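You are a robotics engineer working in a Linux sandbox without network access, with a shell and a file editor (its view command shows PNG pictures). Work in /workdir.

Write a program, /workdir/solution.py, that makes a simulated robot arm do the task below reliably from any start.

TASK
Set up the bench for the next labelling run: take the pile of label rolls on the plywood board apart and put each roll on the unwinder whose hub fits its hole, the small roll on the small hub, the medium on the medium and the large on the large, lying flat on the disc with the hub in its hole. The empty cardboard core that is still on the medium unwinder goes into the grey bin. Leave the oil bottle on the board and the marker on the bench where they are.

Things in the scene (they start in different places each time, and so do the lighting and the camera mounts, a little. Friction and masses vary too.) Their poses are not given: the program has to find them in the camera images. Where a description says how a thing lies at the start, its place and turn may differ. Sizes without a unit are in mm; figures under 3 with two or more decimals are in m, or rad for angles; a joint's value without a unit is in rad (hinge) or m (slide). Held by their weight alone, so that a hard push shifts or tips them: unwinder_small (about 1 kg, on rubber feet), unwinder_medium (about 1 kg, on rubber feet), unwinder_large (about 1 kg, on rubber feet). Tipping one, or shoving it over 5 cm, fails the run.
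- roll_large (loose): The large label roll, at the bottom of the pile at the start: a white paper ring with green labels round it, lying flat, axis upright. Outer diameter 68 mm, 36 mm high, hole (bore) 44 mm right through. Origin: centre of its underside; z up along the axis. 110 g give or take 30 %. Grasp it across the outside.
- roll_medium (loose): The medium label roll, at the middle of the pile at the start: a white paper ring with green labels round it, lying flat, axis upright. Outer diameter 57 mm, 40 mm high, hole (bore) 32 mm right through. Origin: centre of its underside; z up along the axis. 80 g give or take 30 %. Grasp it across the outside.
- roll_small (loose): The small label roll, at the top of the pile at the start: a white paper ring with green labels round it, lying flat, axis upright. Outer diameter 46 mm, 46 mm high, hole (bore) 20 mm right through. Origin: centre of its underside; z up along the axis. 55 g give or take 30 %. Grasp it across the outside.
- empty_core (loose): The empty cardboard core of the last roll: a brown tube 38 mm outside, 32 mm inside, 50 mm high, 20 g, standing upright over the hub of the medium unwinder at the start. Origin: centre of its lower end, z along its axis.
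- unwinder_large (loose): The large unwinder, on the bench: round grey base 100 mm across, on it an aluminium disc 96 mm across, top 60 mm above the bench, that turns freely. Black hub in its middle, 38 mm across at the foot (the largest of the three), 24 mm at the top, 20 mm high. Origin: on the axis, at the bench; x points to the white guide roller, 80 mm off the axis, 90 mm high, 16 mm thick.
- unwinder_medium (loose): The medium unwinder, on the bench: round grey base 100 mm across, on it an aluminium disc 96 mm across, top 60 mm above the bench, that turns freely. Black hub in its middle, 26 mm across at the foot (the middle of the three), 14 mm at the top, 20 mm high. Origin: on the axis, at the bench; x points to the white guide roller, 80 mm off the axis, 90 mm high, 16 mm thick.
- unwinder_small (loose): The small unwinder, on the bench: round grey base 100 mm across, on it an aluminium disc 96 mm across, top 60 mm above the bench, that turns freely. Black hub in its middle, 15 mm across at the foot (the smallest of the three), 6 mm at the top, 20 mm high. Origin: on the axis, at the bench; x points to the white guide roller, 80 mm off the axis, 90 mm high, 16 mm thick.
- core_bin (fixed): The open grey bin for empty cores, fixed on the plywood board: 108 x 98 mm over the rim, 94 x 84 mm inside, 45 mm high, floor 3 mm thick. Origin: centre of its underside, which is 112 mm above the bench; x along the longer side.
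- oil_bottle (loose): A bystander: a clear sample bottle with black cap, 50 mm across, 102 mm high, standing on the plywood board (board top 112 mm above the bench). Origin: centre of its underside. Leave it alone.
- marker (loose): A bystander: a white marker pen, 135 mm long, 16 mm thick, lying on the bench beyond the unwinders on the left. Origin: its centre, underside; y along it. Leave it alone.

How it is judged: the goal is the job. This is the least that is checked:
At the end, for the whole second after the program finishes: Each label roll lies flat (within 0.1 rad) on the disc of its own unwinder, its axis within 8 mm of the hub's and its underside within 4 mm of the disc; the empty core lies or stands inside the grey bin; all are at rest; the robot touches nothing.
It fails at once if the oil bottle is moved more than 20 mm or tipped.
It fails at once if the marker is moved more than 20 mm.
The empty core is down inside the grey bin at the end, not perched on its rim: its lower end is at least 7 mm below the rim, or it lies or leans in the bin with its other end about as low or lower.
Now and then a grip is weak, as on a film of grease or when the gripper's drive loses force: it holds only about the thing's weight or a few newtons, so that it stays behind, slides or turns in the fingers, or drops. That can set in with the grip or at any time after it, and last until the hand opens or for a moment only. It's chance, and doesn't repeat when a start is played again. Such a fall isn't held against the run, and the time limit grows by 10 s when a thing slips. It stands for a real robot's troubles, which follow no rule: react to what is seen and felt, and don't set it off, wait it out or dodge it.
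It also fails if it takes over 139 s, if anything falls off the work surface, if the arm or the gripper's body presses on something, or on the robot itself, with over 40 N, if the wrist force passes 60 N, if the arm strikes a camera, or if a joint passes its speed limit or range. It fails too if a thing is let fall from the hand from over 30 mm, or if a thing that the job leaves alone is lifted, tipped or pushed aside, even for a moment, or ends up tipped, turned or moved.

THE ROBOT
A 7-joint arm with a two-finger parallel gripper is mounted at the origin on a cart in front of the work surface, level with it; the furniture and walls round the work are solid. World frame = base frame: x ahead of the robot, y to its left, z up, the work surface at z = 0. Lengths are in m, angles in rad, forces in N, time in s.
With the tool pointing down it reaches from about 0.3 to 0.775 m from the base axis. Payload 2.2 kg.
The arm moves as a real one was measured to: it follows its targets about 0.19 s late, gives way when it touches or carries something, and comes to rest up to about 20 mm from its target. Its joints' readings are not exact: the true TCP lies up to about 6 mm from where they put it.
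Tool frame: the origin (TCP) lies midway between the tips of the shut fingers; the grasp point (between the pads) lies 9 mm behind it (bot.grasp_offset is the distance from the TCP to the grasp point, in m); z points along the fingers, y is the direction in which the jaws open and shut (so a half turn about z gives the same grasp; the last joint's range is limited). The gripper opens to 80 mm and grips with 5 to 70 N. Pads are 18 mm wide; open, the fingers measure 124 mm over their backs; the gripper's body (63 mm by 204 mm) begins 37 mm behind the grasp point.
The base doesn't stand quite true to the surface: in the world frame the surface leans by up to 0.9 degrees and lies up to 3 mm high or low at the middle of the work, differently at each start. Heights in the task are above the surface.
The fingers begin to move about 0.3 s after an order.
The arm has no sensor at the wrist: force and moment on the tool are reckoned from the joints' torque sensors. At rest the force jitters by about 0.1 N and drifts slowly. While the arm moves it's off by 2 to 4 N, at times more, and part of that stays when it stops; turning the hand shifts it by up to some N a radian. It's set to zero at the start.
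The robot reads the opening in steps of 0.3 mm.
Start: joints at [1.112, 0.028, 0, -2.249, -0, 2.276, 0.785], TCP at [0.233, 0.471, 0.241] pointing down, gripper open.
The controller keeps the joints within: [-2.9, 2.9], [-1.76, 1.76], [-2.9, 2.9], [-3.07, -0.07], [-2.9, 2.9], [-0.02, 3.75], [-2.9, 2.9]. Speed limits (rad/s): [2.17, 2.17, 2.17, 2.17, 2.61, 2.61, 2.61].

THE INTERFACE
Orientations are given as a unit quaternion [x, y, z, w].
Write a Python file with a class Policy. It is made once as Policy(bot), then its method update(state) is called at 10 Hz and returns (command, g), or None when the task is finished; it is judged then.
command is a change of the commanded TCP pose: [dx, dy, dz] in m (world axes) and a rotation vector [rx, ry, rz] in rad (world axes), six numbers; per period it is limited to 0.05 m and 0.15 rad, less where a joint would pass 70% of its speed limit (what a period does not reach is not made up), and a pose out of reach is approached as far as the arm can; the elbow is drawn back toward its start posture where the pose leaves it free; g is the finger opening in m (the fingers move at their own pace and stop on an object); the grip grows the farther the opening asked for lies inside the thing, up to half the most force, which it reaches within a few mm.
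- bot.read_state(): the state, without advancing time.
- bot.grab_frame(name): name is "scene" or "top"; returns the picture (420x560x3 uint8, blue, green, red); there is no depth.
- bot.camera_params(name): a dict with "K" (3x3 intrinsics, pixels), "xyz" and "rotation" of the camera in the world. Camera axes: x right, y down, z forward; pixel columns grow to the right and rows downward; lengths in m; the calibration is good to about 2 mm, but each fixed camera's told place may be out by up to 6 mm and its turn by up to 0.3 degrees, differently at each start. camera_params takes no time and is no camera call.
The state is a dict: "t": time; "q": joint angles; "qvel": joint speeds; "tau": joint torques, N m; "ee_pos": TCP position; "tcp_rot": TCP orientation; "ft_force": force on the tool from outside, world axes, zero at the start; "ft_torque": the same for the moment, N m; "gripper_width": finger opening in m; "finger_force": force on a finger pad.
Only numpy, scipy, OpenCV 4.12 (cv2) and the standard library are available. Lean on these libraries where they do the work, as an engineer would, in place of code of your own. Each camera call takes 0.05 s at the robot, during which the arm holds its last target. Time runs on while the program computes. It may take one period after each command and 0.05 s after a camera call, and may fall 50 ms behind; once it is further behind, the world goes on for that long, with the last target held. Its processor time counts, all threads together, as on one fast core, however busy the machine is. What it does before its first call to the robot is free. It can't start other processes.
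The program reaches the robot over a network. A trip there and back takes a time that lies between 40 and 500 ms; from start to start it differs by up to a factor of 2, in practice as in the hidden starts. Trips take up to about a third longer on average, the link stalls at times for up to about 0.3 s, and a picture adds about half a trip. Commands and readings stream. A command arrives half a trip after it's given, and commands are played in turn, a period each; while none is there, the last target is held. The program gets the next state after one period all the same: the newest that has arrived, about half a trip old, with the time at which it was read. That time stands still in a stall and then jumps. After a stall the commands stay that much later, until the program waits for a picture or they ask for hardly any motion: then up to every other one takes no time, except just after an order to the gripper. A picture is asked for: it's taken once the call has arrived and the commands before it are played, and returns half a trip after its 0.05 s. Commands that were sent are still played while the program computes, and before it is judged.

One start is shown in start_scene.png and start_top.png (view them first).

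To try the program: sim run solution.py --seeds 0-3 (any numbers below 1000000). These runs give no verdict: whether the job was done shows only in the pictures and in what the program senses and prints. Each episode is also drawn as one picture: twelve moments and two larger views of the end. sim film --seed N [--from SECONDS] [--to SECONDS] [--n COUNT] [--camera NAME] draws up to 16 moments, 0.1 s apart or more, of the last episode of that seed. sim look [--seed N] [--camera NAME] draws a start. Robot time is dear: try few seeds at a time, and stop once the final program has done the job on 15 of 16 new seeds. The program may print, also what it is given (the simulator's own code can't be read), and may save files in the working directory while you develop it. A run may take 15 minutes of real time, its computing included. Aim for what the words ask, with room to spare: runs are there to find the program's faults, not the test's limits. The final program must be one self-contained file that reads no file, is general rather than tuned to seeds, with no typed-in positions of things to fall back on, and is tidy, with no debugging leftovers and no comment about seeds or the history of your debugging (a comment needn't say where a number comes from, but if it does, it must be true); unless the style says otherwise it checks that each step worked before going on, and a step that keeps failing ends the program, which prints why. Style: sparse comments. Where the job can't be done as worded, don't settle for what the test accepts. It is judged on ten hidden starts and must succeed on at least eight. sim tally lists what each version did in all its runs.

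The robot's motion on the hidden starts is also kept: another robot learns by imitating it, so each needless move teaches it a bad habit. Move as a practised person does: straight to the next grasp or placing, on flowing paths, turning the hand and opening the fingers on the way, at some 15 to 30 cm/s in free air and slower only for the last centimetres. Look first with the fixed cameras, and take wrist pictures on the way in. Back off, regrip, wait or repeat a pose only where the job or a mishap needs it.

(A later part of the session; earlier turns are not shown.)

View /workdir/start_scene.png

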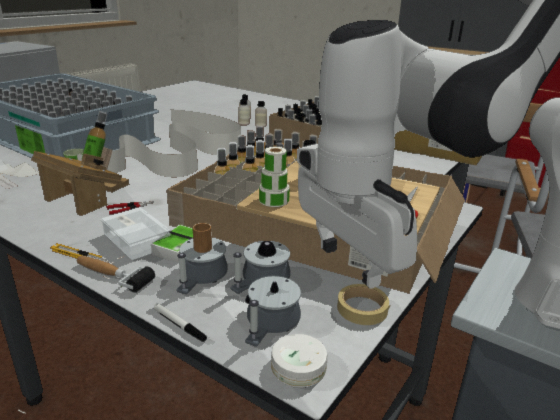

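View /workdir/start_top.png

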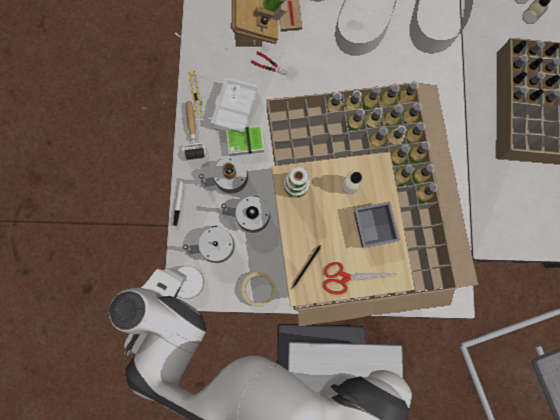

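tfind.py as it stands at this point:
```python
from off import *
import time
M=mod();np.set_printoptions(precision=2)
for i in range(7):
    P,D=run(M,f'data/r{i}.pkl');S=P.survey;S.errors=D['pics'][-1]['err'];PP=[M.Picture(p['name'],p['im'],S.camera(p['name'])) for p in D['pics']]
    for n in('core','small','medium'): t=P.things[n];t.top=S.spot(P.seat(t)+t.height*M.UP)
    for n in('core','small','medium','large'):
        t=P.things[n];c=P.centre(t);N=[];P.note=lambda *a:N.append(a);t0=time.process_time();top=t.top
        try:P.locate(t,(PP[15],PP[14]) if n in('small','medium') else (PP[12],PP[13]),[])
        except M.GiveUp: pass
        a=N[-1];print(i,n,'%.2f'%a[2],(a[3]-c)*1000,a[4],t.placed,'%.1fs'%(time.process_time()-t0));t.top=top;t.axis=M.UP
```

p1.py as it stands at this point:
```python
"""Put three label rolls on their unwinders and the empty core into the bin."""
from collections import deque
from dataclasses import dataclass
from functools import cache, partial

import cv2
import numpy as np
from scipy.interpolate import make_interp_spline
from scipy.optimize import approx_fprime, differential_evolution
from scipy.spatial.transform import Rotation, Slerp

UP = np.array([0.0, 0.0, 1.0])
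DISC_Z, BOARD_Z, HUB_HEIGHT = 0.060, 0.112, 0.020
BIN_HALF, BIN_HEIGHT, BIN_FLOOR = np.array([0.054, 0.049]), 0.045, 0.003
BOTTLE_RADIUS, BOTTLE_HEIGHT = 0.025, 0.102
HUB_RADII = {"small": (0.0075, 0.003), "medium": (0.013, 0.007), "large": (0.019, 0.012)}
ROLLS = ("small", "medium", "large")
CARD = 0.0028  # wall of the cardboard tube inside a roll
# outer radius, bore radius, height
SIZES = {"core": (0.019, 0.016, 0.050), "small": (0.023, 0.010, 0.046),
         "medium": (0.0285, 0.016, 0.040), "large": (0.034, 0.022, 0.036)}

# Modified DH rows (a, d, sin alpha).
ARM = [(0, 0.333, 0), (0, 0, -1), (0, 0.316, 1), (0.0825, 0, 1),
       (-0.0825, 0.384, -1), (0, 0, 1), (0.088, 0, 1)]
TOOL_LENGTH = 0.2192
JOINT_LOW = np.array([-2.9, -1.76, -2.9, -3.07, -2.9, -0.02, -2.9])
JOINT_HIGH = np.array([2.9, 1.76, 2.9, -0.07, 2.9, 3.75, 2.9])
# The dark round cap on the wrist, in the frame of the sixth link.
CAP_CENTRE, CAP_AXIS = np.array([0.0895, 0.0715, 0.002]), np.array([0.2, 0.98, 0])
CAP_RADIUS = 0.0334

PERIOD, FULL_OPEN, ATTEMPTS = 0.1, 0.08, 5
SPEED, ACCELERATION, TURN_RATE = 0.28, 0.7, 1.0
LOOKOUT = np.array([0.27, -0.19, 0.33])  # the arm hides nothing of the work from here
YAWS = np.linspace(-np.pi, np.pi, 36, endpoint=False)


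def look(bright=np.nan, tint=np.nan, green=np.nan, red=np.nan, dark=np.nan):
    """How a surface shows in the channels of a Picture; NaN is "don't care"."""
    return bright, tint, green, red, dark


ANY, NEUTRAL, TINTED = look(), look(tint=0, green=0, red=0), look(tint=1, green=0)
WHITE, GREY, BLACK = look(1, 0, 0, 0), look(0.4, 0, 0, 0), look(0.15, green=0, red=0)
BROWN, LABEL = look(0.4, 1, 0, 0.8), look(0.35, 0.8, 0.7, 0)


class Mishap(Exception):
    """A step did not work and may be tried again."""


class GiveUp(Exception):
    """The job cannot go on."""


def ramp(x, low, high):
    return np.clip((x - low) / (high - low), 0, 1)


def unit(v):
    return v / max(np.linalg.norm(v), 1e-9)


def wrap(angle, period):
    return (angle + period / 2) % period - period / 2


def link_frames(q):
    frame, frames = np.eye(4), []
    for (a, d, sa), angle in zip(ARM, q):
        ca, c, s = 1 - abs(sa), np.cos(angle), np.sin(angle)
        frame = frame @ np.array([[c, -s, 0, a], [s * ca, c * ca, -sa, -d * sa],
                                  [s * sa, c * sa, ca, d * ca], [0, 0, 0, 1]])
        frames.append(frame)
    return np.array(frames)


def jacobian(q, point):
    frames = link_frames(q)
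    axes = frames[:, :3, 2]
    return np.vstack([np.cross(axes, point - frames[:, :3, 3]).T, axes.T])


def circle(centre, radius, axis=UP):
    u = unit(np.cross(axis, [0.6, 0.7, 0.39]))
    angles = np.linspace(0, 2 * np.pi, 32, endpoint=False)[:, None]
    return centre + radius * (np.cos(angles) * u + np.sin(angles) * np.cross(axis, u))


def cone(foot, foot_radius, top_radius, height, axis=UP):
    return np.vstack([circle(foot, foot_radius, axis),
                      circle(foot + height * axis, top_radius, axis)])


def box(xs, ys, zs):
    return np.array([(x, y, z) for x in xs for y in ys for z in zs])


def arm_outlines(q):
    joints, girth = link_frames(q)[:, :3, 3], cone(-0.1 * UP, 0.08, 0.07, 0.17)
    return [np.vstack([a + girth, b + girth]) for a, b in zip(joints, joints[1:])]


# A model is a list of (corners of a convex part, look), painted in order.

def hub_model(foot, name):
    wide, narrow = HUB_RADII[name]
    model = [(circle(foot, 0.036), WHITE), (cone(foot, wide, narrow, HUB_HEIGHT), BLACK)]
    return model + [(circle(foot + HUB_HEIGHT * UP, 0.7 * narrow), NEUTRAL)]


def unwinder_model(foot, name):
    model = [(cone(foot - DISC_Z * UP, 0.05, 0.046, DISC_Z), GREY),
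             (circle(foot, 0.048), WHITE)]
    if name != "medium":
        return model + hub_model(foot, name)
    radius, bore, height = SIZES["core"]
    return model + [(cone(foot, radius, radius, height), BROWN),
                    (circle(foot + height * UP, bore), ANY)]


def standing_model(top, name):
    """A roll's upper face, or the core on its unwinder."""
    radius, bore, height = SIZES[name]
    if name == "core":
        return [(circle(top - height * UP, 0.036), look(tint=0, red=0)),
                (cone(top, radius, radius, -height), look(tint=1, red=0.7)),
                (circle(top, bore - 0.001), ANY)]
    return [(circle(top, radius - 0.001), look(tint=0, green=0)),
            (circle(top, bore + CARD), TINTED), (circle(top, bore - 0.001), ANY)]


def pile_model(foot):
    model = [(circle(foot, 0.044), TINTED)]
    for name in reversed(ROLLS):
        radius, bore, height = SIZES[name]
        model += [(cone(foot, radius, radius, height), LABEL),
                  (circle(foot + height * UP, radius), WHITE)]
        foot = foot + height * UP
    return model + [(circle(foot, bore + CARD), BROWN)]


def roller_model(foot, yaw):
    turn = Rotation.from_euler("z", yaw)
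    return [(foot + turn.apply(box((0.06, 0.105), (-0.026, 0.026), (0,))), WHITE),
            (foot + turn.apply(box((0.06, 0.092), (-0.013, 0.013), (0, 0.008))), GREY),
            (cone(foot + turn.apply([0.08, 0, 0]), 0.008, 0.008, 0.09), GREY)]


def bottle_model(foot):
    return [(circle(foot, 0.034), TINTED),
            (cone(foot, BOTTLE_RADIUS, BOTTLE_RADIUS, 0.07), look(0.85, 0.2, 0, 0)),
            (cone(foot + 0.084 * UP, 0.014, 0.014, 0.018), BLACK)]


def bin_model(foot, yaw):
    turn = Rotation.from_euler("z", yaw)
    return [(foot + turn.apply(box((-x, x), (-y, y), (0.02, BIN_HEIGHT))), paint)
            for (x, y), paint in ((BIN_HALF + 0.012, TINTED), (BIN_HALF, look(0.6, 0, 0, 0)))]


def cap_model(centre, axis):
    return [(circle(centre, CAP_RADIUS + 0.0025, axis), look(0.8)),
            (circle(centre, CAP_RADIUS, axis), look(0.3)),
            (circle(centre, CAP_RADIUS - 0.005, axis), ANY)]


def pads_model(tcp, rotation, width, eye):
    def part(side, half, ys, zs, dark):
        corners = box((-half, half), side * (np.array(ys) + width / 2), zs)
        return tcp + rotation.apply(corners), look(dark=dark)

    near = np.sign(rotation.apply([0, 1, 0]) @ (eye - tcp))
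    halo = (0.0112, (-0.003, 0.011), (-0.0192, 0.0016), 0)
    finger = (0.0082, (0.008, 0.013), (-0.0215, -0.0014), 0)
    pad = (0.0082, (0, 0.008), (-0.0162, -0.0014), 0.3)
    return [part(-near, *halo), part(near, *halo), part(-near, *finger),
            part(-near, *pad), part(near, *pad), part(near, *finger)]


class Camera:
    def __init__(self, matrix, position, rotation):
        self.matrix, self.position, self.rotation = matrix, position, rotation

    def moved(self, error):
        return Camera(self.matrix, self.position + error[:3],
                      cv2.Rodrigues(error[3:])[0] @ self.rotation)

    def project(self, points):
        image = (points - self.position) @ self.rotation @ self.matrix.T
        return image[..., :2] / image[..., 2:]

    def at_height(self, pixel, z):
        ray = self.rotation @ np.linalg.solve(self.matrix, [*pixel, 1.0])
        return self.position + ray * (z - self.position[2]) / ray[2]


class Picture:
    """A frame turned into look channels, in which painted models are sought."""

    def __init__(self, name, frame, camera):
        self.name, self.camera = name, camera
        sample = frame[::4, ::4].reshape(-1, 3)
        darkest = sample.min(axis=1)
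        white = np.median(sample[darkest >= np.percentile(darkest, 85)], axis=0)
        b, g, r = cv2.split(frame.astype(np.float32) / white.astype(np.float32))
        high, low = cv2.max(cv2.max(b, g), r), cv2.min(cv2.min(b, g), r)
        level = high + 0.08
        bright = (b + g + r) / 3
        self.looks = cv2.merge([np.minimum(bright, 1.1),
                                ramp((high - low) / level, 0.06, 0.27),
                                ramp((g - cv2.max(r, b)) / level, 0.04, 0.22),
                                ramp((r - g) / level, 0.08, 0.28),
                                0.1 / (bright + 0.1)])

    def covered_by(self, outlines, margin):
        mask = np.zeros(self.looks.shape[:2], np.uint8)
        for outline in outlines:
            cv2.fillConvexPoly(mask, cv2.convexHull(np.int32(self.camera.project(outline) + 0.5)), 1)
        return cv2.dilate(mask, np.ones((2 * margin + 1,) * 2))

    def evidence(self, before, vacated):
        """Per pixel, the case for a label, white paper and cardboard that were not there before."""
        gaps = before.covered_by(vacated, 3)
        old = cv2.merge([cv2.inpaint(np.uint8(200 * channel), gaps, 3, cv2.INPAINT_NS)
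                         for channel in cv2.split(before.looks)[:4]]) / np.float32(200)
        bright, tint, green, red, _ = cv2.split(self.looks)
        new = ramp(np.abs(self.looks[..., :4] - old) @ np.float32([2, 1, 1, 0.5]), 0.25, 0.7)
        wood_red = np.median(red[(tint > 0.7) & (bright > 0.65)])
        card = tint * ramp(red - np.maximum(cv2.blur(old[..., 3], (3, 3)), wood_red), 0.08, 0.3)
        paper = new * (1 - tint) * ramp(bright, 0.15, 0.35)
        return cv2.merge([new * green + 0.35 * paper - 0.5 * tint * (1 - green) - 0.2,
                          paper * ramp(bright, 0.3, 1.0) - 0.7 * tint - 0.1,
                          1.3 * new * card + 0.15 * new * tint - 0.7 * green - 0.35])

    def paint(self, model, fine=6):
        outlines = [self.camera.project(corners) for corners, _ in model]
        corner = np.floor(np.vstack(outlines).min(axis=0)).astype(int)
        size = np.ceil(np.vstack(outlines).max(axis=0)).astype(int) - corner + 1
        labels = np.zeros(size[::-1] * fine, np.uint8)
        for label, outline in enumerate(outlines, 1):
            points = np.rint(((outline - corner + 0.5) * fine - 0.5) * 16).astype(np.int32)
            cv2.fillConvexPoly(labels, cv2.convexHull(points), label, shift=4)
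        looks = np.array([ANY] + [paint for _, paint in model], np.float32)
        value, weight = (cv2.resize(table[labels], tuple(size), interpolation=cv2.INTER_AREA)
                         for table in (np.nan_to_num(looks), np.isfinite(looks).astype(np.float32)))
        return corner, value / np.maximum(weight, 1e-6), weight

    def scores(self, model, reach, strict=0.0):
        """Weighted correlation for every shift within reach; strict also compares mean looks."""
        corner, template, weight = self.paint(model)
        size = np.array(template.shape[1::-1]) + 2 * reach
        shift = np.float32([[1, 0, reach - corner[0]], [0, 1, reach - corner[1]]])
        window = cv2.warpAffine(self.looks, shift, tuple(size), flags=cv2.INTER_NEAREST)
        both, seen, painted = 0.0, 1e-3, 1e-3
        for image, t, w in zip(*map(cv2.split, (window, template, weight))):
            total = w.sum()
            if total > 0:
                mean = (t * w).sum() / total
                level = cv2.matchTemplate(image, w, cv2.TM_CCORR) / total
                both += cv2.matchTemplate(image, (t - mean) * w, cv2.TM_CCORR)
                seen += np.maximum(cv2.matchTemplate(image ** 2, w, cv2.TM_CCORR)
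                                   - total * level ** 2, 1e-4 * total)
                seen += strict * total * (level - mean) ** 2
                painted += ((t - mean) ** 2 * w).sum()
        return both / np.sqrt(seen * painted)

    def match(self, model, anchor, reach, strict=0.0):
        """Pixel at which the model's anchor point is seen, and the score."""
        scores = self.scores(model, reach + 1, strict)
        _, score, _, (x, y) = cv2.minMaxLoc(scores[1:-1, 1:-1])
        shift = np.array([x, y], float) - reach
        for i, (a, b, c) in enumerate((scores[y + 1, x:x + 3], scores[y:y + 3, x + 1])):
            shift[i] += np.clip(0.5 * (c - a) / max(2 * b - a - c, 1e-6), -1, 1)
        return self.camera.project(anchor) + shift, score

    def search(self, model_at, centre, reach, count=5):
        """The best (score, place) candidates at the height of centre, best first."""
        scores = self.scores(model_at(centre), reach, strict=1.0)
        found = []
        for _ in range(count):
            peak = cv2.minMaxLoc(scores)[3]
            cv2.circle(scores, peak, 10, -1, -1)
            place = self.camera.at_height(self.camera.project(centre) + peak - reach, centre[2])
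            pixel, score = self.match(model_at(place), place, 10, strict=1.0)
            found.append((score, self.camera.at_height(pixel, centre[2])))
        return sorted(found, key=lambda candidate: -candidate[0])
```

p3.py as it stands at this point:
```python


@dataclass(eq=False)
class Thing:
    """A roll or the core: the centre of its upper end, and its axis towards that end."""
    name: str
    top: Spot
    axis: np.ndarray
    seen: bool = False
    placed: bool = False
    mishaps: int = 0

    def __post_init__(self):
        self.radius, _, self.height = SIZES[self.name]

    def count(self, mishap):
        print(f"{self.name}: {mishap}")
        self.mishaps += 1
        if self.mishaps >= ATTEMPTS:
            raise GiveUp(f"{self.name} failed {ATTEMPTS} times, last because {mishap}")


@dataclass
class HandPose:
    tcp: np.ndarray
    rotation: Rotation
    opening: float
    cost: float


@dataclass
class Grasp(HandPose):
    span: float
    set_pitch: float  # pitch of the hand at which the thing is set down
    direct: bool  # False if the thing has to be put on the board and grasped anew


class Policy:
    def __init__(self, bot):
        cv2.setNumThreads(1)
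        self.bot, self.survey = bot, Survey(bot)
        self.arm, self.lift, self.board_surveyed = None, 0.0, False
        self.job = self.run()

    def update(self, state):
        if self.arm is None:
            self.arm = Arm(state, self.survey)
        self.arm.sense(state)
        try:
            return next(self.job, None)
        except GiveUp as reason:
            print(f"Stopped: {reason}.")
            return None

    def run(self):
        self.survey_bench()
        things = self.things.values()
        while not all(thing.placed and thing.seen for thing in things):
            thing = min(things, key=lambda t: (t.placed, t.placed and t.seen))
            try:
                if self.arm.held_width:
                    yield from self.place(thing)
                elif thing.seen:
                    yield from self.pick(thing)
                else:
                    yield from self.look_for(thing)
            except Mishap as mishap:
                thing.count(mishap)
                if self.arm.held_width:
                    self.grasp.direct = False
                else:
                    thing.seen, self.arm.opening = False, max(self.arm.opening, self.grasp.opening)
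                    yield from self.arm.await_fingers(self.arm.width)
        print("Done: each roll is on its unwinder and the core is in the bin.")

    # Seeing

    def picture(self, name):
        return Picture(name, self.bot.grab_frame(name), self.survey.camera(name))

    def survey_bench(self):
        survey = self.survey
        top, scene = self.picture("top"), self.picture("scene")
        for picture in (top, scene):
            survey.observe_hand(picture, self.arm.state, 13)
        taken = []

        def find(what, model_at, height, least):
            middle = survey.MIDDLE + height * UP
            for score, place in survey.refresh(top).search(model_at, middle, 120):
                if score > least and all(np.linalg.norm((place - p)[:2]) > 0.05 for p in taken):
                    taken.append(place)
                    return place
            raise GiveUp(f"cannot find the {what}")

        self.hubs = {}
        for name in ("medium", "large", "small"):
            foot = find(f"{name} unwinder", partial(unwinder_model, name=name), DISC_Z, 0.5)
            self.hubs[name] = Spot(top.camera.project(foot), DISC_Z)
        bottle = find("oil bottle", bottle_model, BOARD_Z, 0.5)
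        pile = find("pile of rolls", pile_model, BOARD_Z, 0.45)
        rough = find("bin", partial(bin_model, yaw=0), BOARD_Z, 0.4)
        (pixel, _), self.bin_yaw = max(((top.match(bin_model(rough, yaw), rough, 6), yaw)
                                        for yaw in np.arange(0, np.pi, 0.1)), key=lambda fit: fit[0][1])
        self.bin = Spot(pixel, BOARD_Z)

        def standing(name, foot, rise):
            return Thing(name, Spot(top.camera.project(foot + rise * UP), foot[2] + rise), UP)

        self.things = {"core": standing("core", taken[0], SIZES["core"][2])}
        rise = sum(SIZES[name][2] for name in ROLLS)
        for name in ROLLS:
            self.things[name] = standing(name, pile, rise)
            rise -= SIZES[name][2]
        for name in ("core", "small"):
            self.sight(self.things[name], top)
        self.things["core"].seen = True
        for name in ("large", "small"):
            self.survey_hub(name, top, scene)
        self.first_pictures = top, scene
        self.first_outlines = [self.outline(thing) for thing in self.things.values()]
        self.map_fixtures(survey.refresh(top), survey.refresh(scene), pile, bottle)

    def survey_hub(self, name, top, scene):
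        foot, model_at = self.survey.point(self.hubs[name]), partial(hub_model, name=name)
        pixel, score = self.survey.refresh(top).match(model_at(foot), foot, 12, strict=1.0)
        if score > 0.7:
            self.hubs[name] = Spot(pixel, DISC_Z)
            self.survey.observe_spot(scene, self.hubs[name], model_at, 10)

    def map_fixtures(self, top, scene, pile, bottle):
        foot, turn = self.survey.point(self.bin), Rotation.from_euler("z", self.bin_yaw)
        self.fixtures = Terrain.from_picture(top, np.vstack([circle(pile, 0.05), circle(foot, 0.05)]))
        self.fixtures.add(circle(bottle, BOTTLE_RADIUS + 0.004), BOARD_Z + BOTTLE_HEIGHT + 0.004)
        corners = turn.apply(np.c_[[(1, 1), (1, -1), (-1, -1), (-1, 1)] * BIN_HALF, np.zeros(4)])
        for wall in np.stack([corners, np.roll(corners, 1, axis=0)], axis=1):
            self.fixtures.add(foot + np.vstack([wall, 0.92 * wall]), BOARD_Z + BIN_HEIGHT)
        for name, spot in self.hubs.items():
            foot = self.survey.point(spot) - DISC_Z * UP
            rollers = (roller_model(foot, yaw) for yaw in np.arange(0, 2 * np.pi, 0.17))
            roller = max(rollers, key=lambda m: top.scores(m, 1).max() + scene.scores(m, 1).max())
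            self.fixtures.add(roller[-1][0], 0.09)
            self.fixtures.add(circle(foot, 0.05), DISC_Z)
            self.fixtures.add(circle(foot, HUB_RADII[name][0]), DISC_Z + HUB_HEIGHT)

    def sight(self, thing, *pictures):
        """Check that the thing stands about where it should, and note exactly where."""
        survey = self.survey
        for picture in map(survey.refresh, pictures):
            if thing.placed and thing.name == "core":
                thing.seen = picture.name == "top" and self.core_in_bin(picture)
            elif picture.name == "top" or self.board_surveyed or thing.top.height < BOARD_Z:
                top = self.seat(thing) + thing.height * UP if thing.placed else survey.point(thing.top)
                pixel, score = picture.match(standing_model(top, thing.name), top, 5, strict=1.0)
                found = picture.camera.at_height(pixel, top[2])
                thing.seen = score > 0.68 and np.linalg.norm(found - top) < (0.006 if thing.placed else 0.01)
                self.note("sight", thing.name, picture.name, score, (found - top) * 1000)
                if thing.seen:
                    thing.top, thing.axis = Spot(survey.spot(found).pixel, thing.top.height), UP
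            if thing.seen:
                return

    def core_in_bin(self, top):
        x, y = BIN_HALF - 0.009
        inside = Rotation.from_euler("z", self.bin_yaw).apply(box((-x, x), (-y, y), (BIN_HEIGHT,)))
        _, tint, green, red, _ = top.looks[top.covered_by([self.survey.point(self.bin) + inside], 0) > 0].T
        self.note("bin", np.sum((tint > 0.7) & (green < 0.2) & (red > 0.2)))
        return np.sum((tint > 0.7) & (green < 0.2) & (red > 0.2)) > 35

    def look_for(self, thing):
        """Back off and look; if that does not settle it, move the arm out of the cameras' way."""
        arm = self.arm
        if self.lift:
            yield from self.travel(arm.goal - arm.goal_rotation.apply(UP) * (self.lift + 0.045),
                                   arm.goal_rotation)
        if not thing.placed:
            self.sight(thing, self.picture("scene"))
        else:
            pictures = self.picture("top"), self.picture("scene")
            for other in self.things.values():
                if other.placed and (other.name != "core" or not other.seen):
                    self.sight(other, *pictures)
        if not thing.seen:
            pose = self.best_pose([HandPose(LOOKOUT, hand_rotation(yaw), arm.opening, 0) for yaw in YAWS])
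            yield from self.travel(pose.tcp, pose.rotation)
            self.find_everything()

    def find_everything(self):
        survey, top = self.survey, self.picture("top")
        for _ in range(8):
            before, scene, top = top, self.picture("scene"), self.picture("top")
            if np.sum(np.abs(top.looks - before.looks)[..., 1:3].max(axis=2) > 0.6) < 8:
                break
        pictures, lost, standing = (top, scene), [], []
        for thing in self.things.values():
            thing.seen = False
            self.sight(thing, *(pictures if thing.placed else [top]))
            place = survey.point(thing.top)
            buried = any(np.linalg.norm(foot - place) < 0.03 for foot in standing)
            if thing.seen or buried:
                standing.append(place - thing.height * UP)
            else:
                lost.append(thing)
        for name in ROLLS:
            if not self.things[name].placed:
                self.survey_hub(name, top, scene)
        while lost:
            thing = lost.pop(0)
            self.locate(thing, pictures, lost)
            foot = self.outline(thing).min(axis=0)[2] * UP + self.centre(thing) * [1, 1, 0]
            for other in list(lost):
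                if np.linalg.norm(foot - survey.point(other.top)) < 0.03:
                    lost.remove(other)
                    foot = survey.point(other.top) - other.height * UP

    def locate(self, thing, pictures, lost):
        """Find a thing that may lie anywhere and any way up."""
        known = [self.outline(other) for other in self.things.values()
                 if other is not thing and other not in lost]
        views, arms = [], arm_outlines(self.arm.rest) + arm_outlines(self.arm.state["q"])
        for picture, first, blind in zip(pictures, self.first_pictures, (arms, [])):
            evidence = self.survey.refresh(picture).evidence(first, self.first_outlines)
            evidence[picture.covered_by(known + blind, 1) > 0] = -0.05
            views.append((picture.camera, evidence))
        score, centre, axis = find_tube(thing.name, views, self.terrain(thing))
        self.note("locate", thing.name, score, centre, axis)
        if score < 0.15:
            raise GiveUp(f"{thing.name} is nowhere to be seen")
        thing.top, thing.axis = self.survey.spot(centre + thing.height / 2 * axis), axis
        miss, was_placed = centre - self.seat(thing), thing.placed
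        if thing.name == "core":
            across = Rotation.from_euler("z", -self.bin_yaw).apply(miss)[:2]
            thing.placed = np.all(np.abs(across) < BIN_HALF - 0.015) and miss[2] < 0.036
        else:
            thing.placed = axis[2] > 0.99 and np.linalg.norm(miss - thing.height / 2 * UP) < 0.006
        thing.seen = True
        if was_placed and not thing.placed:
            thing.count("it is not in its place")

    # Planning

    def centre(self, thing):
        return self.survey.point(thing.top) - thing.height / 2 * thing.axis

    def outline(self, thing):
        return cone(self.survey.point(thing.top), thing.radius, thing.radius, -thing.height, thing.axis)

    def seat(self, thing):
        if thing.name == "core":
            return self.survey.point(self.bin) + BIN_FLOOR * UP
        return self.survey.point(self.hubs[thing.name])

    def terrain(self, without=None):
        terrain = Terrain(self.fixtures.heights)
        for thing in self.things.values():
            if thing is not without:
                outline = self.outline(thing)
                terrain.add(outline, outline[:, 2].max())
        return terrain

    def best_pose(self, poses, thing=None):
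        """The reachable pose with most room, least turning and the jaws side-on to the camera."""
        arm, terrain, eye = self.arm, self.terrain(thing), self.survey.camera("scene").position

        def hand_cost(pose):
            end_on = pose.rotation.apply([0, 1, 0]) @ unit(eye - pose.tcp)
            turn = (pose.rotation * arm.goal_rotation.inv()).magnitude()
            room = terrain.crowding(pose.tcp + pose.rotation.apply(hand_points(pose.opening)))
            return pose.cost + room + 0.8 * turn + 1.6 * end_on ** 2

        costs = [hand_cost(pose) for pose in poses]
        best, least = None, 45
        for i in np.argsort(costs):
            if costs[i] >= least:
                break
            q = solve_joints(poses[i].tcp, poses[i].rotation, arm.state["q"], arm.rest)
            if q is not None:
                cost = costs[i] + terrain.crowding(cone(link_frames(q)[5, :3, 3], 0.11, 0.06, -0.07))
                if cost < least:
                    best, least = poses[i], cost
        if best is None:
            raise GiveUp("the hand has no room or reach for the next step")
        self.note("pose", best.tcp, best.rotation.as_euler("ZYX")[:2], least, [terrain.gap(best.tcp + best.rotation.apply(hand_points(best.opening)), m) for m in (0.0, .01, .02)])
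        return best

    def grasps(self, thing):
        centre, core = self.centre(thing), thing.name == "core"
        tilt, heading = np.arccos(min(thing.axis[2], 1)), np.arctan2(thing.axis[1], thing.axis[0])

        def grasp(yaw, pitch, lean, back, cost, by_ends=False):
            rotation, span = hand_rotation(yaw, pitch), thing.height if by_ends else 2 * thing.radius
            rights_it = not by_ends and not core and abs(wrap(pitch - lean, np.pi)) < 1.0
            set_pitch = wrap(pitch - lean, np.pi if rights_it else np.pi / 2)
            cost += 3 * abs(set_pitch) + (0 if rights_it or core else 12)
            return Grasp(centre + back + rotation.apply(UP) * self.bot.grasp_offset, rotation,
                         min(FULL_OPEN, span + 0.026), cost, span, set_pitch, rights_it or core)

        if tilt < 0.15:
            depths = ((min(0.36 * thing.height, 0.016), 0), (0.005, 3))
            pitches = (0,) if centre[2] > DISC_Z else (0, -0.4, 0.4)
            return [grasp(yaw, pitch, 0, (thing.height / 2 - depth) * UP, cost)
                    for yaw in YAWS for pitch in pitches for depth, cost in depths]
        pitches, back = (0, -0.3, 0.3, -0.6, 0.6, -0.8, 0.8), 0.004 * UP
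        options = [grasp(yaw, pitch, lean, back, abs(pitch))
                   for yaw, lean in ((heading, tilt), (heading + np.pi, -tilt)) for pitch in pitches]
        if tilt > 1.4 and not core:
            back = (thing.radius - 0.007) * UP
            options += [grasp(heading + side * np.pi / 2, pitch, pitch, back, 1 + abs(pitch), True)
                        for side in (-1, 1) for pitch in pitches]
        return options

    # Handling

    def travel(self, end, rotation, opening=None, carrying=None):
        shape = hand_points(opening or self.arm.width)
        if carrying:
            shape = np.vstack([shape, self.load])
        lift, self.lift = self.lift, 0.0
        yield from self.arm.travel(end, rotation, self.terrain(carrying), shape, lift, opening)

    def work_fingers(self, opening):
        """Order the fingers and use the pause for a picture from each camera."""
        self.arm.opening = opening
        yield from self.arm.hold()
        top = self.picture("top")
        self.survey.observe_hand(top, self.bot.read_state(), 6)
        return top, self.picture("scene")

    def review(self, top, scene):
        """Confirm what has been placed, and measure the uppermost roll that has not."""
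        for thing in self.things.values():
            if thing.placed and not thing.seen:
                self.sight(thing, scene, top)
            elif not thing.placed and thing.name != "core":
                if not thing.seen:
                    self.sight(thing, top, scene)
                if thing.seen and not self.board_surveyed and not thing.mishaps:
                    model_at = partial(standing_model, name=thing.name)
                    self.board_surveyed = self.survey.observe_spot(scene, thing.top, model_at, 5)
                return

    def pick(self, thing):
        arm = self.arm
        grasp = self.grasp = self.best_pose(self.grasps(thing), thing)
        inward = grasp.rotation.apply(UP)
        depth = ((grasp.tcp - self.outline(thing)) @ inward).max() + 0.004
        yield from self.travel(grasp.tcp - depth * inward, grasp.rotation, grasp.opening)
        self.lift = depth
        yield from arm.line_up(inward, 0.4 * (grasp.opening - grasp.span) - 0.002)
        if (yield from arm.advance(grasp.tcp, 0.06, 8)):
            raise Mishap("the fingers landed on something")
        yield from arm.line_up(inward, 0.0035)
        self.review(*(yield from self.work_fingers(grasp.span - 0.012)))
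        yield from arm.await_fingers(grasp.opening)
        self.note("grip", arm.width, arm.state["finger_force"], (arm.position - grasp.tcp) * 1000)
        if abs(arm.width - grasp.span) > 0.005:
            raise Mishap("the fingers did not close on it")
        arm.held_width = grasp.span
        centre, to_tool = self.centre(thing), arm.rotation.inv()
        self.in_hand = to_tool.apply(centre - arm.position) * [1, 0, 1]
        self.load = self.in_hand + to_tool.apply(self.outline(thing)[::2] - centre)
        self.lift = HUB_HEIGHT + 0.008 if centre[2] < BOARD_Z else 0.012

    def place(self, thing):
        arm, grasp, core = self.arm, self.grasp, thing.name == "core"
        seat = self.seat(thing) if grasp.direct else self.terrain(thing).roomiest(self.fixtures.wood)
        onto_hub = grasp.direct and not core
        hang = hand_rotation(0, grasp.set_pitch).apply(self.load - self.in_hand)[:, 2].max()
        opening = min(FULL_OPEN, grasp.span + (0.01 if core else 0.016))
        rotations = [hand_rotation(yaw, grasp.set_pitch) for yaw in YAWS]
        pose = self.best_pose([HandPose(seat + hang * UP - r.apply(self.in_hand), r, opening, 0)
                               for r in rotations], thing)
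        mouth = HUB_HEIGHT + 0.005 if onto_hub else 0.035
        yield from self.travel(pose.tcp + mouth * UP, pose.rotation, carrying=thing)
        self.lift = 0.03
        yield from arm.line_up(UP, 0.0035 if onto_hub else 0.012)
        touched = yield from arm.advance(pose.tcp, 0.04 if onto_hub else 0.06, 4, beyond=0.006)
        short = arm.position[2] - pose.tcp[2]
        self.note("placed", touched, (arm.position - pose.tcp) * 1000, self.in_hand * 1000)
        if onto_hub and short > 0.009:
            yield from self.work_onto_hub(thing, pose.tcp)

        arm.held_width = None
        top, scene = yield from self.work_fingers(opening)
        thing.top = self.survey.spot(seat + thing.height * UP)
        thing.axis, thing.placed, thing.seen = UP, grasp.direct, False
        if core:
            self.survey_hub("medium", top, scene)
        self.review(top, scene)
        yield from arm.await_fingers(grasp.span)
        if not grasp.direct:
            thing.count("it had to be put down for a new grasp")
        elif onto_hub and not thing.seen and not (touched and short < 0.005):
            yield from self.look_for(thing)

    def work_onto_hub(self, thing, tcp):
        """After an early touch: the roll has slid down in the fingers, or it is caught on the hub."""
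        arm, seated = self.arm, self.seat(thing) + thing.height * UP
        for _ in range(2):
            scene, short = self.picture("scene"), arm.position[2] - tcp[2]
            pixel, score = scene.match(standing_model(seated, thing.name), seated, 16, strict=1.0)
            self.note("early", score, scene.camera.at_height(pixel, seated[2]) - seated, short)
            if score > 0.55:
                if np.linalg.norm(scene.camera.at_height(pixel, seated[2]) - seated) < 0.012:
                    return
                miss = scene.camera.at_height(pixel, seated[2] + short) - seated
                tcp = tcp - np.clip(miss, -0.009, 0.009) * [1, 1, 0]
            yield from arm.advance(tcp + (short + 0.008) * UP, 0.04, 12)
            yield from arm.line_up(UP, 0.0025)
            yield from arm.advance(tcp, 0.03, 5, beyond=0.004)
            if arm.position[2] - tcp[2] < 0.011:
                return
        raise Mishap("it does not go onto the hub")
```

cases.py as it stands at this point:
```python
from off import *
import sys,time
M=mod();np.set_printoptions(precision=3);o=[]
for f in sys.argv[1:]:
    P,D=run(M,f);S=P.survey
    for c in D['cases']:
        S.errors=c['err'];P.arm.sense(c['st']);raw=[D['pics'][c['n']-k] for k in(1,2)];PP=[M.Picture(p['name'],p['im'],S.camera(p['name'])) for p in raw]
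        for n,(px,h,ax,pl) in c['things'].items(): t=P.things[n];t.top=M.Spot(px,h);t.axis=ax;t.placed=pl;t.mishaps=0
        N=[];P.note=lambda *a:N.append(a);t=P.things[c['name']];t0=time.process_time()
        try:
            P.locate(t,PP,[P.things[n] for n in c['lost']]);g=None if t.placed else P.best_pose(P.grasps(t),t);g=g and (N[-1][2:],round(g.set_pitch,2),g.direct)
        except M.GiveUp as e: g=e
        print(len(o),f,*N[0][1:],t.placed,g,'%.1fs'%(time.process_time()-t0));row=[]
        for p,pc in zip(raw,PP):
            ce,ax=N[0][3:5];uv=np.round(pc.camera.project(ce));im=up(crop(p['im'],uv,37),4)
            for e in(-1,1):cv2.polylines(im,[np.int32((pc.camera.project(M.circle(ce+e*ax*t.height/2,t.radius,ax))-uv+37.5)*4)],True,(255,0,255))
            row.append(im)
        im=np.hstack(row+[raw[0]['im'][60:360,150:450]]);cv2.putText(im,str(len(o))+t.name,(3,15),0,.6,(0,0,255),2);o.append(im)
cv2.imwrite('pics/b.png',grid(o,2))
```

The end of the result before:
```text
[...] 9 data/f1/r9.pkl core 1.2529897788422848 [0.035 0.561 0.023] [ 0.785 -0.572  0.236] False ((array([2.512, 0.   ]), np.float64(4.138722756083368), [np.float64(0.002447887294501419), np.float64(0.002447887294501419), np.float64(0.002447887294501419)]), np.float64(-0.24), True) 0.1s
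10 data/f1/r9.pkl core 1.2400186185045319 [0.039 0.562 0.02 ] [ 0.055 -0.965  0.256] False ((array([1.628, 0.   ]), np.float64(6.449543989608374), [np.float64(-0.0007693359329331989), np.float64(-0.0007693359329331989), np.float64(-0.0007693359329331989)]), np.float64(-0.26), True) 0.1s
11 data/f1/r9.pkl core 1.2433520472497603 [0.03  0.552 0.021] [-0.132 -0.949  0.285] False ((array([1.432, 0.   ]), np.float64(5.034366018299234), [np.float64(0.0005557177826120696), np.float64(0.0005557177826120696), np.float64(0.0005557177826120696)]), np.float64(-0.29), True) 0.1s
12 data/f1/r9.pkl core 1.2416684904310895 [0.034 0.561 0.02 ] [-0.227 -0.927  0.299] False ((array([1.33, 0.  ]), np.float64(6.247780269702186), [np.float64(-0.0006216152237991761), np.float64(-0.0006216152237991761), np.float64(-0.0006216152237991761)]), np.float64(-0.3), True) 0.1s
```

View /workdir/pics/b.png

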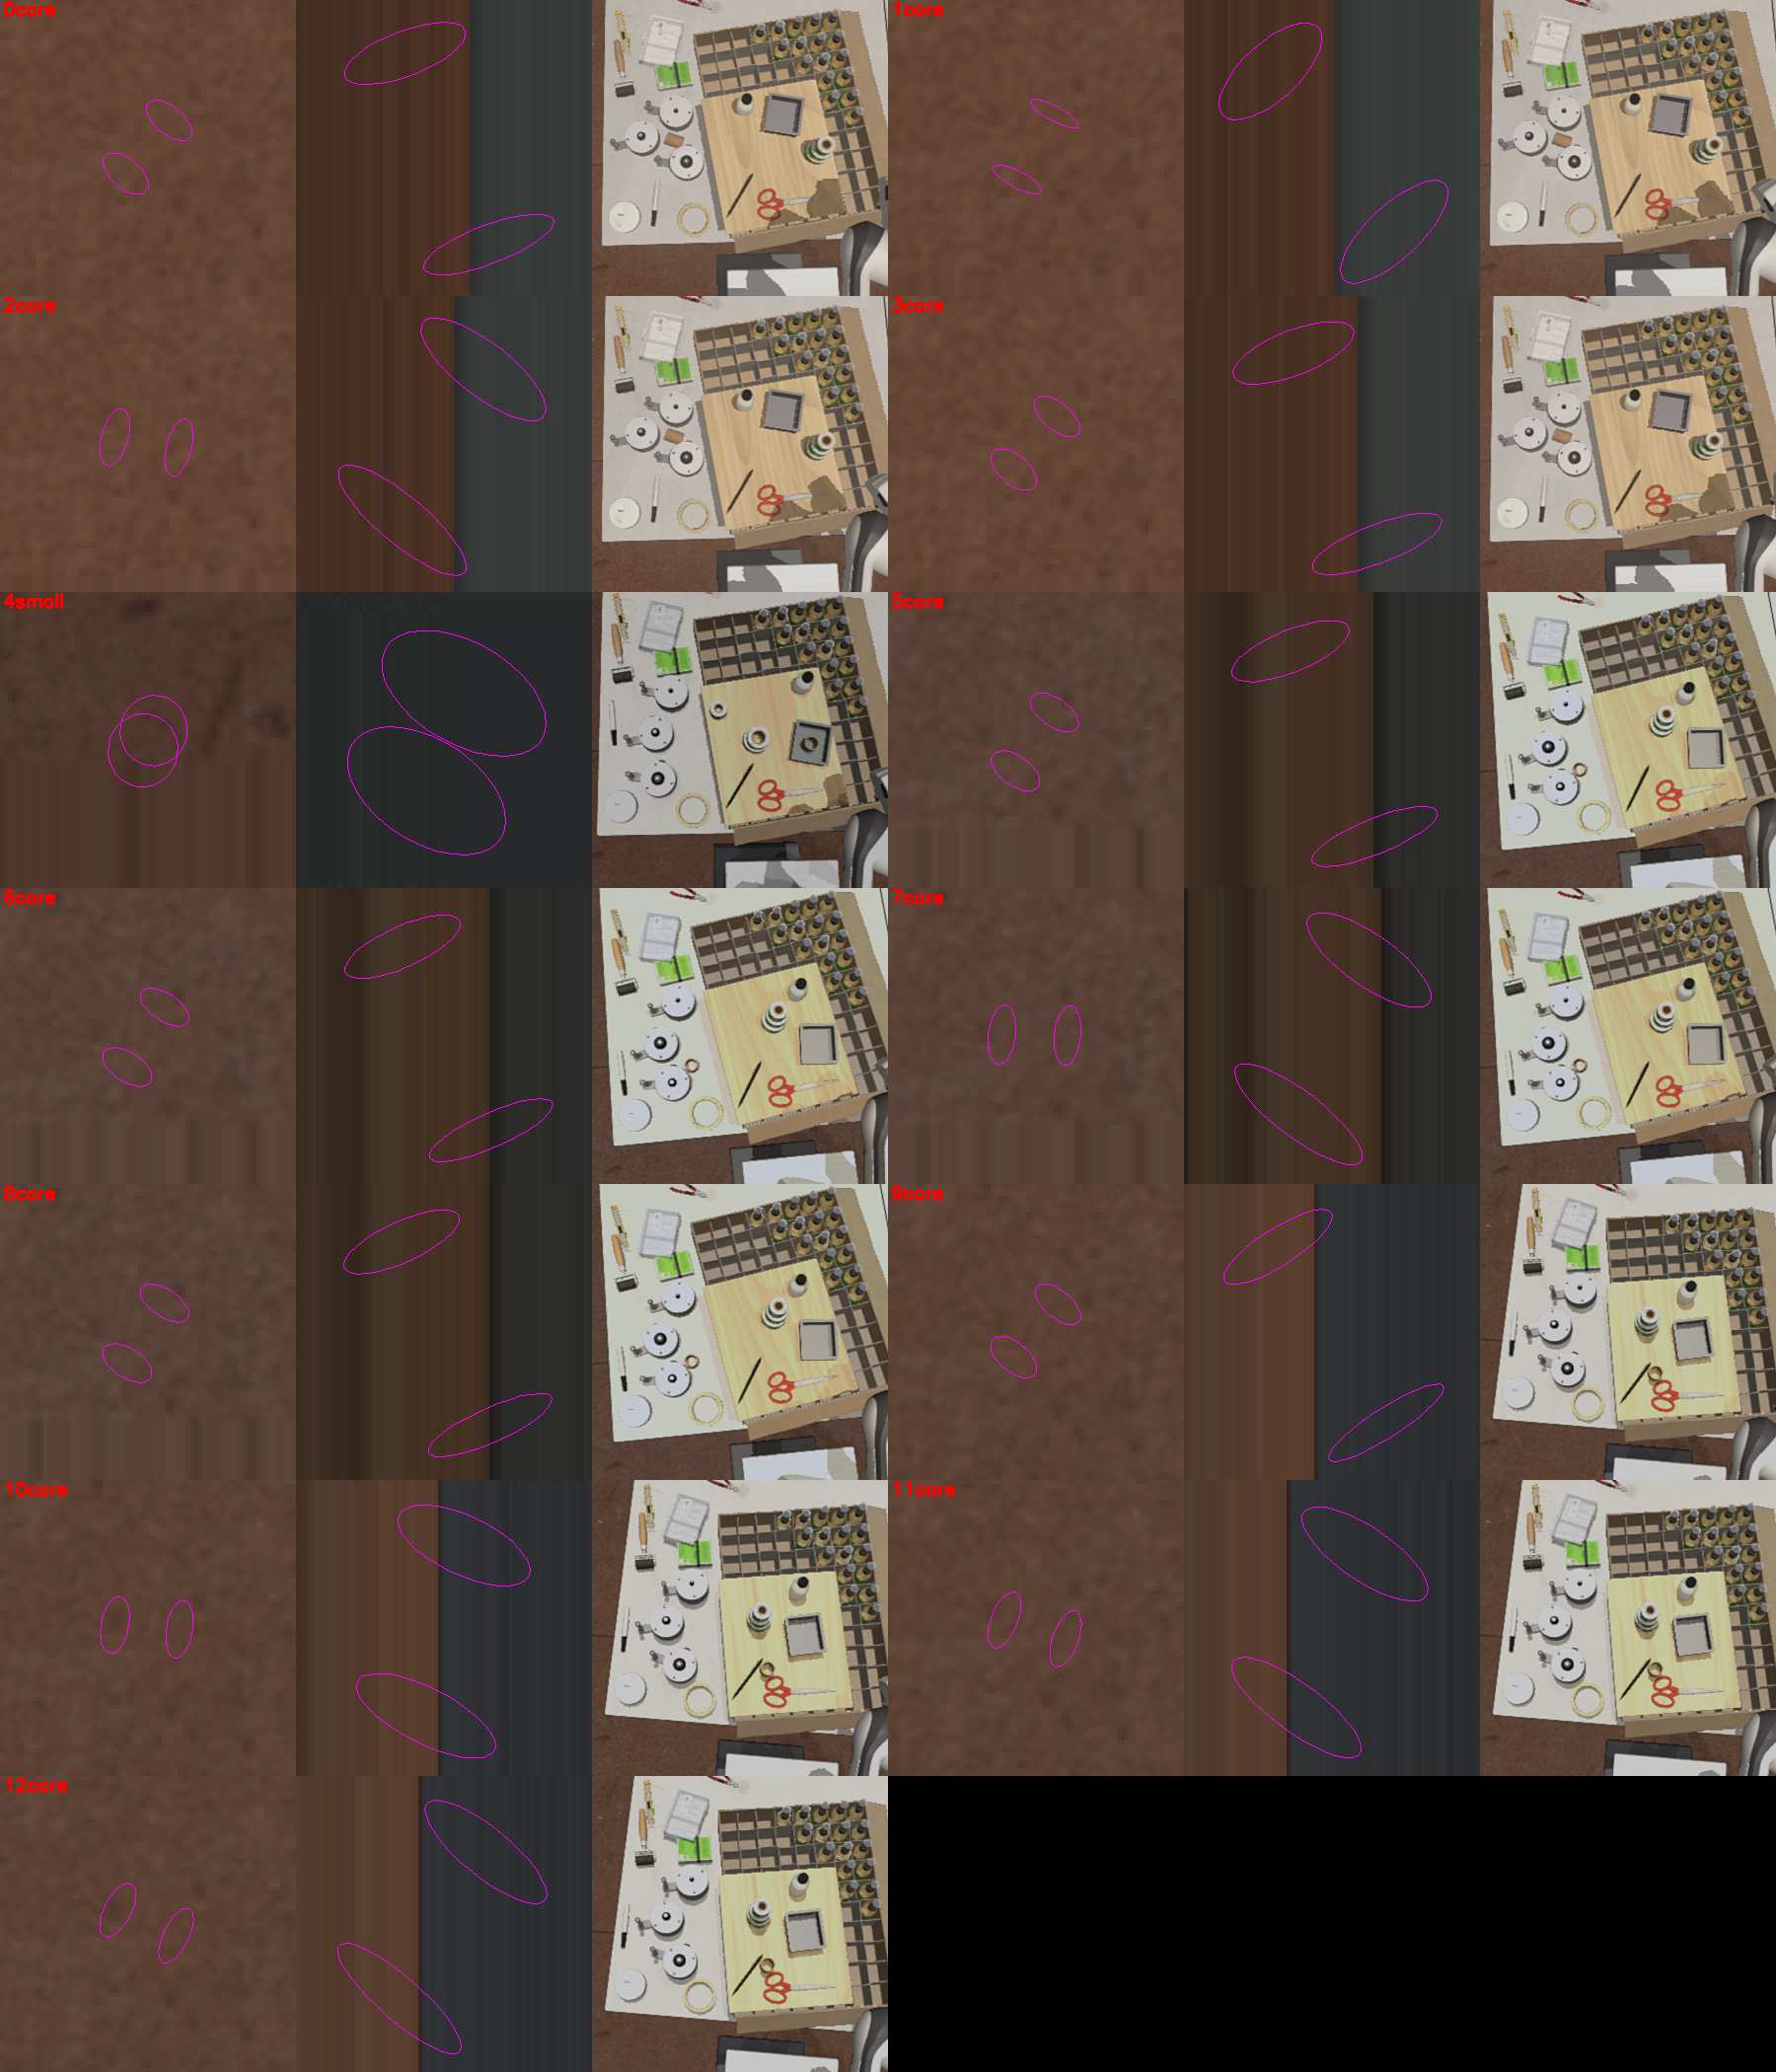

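```bash
cd /workdir; python3 - <<'E'
s=open('p1.py').read()
a=s.index("def arm_outlines");b=s.index("# A model is a list");s=s[:a]+s[b:]
s=s.replace('''    def evidence(self''','''    def floor(self):
        bright, tint, _, red, _ = cv2.split(cv2.blur(self.looks, (3, 3)))
        brown = np.uint8((bright < 0.6) & (tint > 0.5) & (red > 0.1))
        brown = cv2.morphologyEx(brown, cv2.MORPH_OPEN, np.ones((5, 5)))
        _, labels, stats, _ = cv2.connectedComponentsWithStats(brown)
        wide = brown & (stats[labels, cv2.CC_STAT_AREA] > 8000)
        return cv2.dilate(wide, np.ones((7, 7)))

    def evidence(self''')
open('p1.py','w').write(s)
s=open('p3.py').read()
a=s.index("        views, arms");b=s.index("        score, centre, axis")
s=s[:a]+'''        views = []
        for picture, first, floor in zip(pictures, self.first_pictures, (pictures[0].floor(), 0)):
            evidence = self.survey.refresh(picture).evidence(first, self.first_outlines)
            evidence[picture.covered_by(known, 1) + floor > 0] = -0.05
            views.append((picture.camera, evidence))
'''+s[b:]
a=s.index("        def grasp(yaw");b=s.index("    # Handling")
s=s[:a]+'''        if tilt < 0.15:
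            rises = thing.height / 2 - np.array([min(0.36 * thing.height, 0.016), 0.004])
            pitches = (0,) if centre[2] > DISC_Z else (0, -0.35, 0.35)
            ways = [(yaw, pitch, pitch, rises, False) for yaw in YAWS for pitch in pitches]
        else:
            pitches = (0, -0.3, 0.3, -0.6, 0.6, -0.8, 0.8)
            ways = [(yaw, pitch, pitch - lean, (0.003, 0.008), False) for pitch in pitches
                    for yaw, lean in ((heading, tilt), (heading + np.pi, -tilt))]
            if tilt > 1.4:
                ways += [(heading + side * np.pi / 2, pitch, 0, thing.radius - np.array([0.009, 0.003]), True)
                         for side in (-1, 1) for pitch in pitches]
        options = []
        for yaw, pitch, slant, rises, by_ends in ways:
            rotation, span = hand_rotation(yaw, pitch), thing.height if by_ends else 2 * thing.radius
            upright = not by_ends and not core and abs(wrap(slant, np.pi)) < 1.0
            set_pitch = wrap(slant, np.pi if upright else np.pi / 2)
            cost = abs(pitch) + 3 * abs(set_pitch) + 2 * by_ends + (0 if upright or core else 12)
            tcp = centre + rotation.apply(UP) * self.bot.grasp_offset
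            # A deep, wide grasp, and a shallow, narrow one for tight places.
            for rise, spare, extra in zip(rises, (0.026, 0.014), (0, 8)):
                options.append(Grasp(tcp + rise * UP, rotation, min(FULL_OPEN, span + spare),
                                     cost + extra, span, set_pitch, upright or core))
        return options

'''+s[b:]
s=s.replace("axis[0])\n\n        if tilt","axis[0])\n        if tilt")
open('p3.py','w').write(s)
s=open('cases.py').read().replace("for c in D['cases']:","for c in D['cases'][:1 if 'f1' in f else 9]:").replace("(N[-1][2:],round(g.set_pitch,2),g.direct)","(N[-1][2],'%.1f'%N[-1][3],np.array(N[-1][4]),'%.2f'%g.set_pitch,g.direct,g.span)")
open('cases.py','w').write(s)
E
python3 cases.py data/f1/*; python3 tfind.py
```

View /workdir/pics/b.png

```text
0 data/f1/r10.pkl core 1.288297838713092 [0.533 0.306 0.018] [-0.558 -0.83   0.   ] False the hand has no room or reach for the next step 0.2s
1 data/f1/r7.pkl small -0.5004784777174305 [ 0.263 -0.068  0.173] [-0.249  0.906  0.341] False small is nowhere to be seen 0.5s
2 data/f1/r8.pkl core 0.25401804352318036 [0.437 0.278 0.03 ] [0. 0. 1.] False (array([1.92, 0.  ]), '8.8', array([ 0.016, -0.03 , -0.03 ]), '0.00', True, 0.038) 0.6s
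3 data/f1/r9.pkl core 1.4502868032139558 [0.385 0.074 0.135] [ 0.055 -0.093  0.994] False (array([1.047, 0.   ]), '1.1', array([0.023, 0.023, 0.023]), '0.00', True, 0.038) 0.1s
0 core 1.05 [-2.56 -0.53  2.95] [ 0.05 -0.15  0.99] True 0.2s
0 small 0.76 [ 2.91 -1.71 -2.52] [0. 0. 1.] True 0.2s
0 medium 0.76 [ 2.61  3.58 -1.18] [ 0. -0.  1.] True 0.2s
0 large 0.87 [ 1.29  1.38 -2.13] [0. 0. 1.] False 0.1s
1 core 0.60 [-0.65  0.43  4.67] [ 0.02 -0.21  0.98] True 0.2s
1 small 0.79 [ 0.49 -0.9  -1.43] [0.03 0.   1.  ] True 0.2s
1 medium 0.91 [ 1.34  2.06 -1.7 ] [ 0. -0.  1.] True 0.2s
1 large 1.23 [-1.08  0.75 -0.32] [ 0. -0.  1.] False 0.1s
2 core 0.84 [-240.6   -65.9   -17.74] [-0.98  0.19  0.  ] False 0.4s
2 small 0.63 [ 3.21 -2.94 -1.31] [-0.02  0.05  1.  ] True 0.2s
2 medium 0.89 [-0.49 -2.36 -1.3 ] [ 0. -0.  1.] True 0.2s
2 large 1.12 [ 1.7  -1.47 -3.12] [ 0. -0.  1.] False 0.1s
3 core 0.81 [-2.43  2.48 25.49] [-0.02 -0.05  1.  ] False 0.1s
3 small 0.69 [ 1.02 -3.92 -2.65] [0. 0. 1.] True 0.2s
3 medium 0.70 [ 0.8  -2.52 -2.2 ] [0. 0. 1.] True 0.2s
3 large 1.08 [ 2.25 -0.2  -1.65] [-0.02 -0.02  1.  ] False 0.1s
4 core 0.95 [ 0.31 -2.1   8.35] [ 0.07 -0.15  0.99] True 0.2s
4 small 0.59 [ 2.35 -0.5  -1.32] [ 0. -0.  1.] True 0.6s
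4 medium 0.69 [ 1.47 -0.76 -1.29] [0. 0. 1.] True 0.1s
4 large 0.76 [0.91 0.13 4.86] [-0.08  0.01  1.  ] False 0.2s
5 core 0.19 [ 0.06  0.37 -5.26] [0. 0. 1.] True 0.6s
5 small -0.13 [-175.38 -384.57   58.19] [ 0.22 -0.06  0.97] False 0.6s
5 medium 0.01 [  46.72 -336.57   57.36] [ 0.46 -0.09  0.88] False 0.6s
5 large 0.48 [-0.36  1.95  4.61] [0. 0. 1.] False 0.4s
6 core 0.15 [ 1.3   6.52 -8.93] [-0.39  0.85  0.36] False 0.6s
6 small 0.51 [ 0.52 -0.39 -1.13] [0. 0. 1.] True 0.6s
6 medium 0.36 [ 1.24 -4.54 -1.37] [ 0. -0.  1.] True 0.6s
6 large 0.46 [ 1.78 -0.49 -8.84] [ 0. -0.  1.] False 0.6s
```

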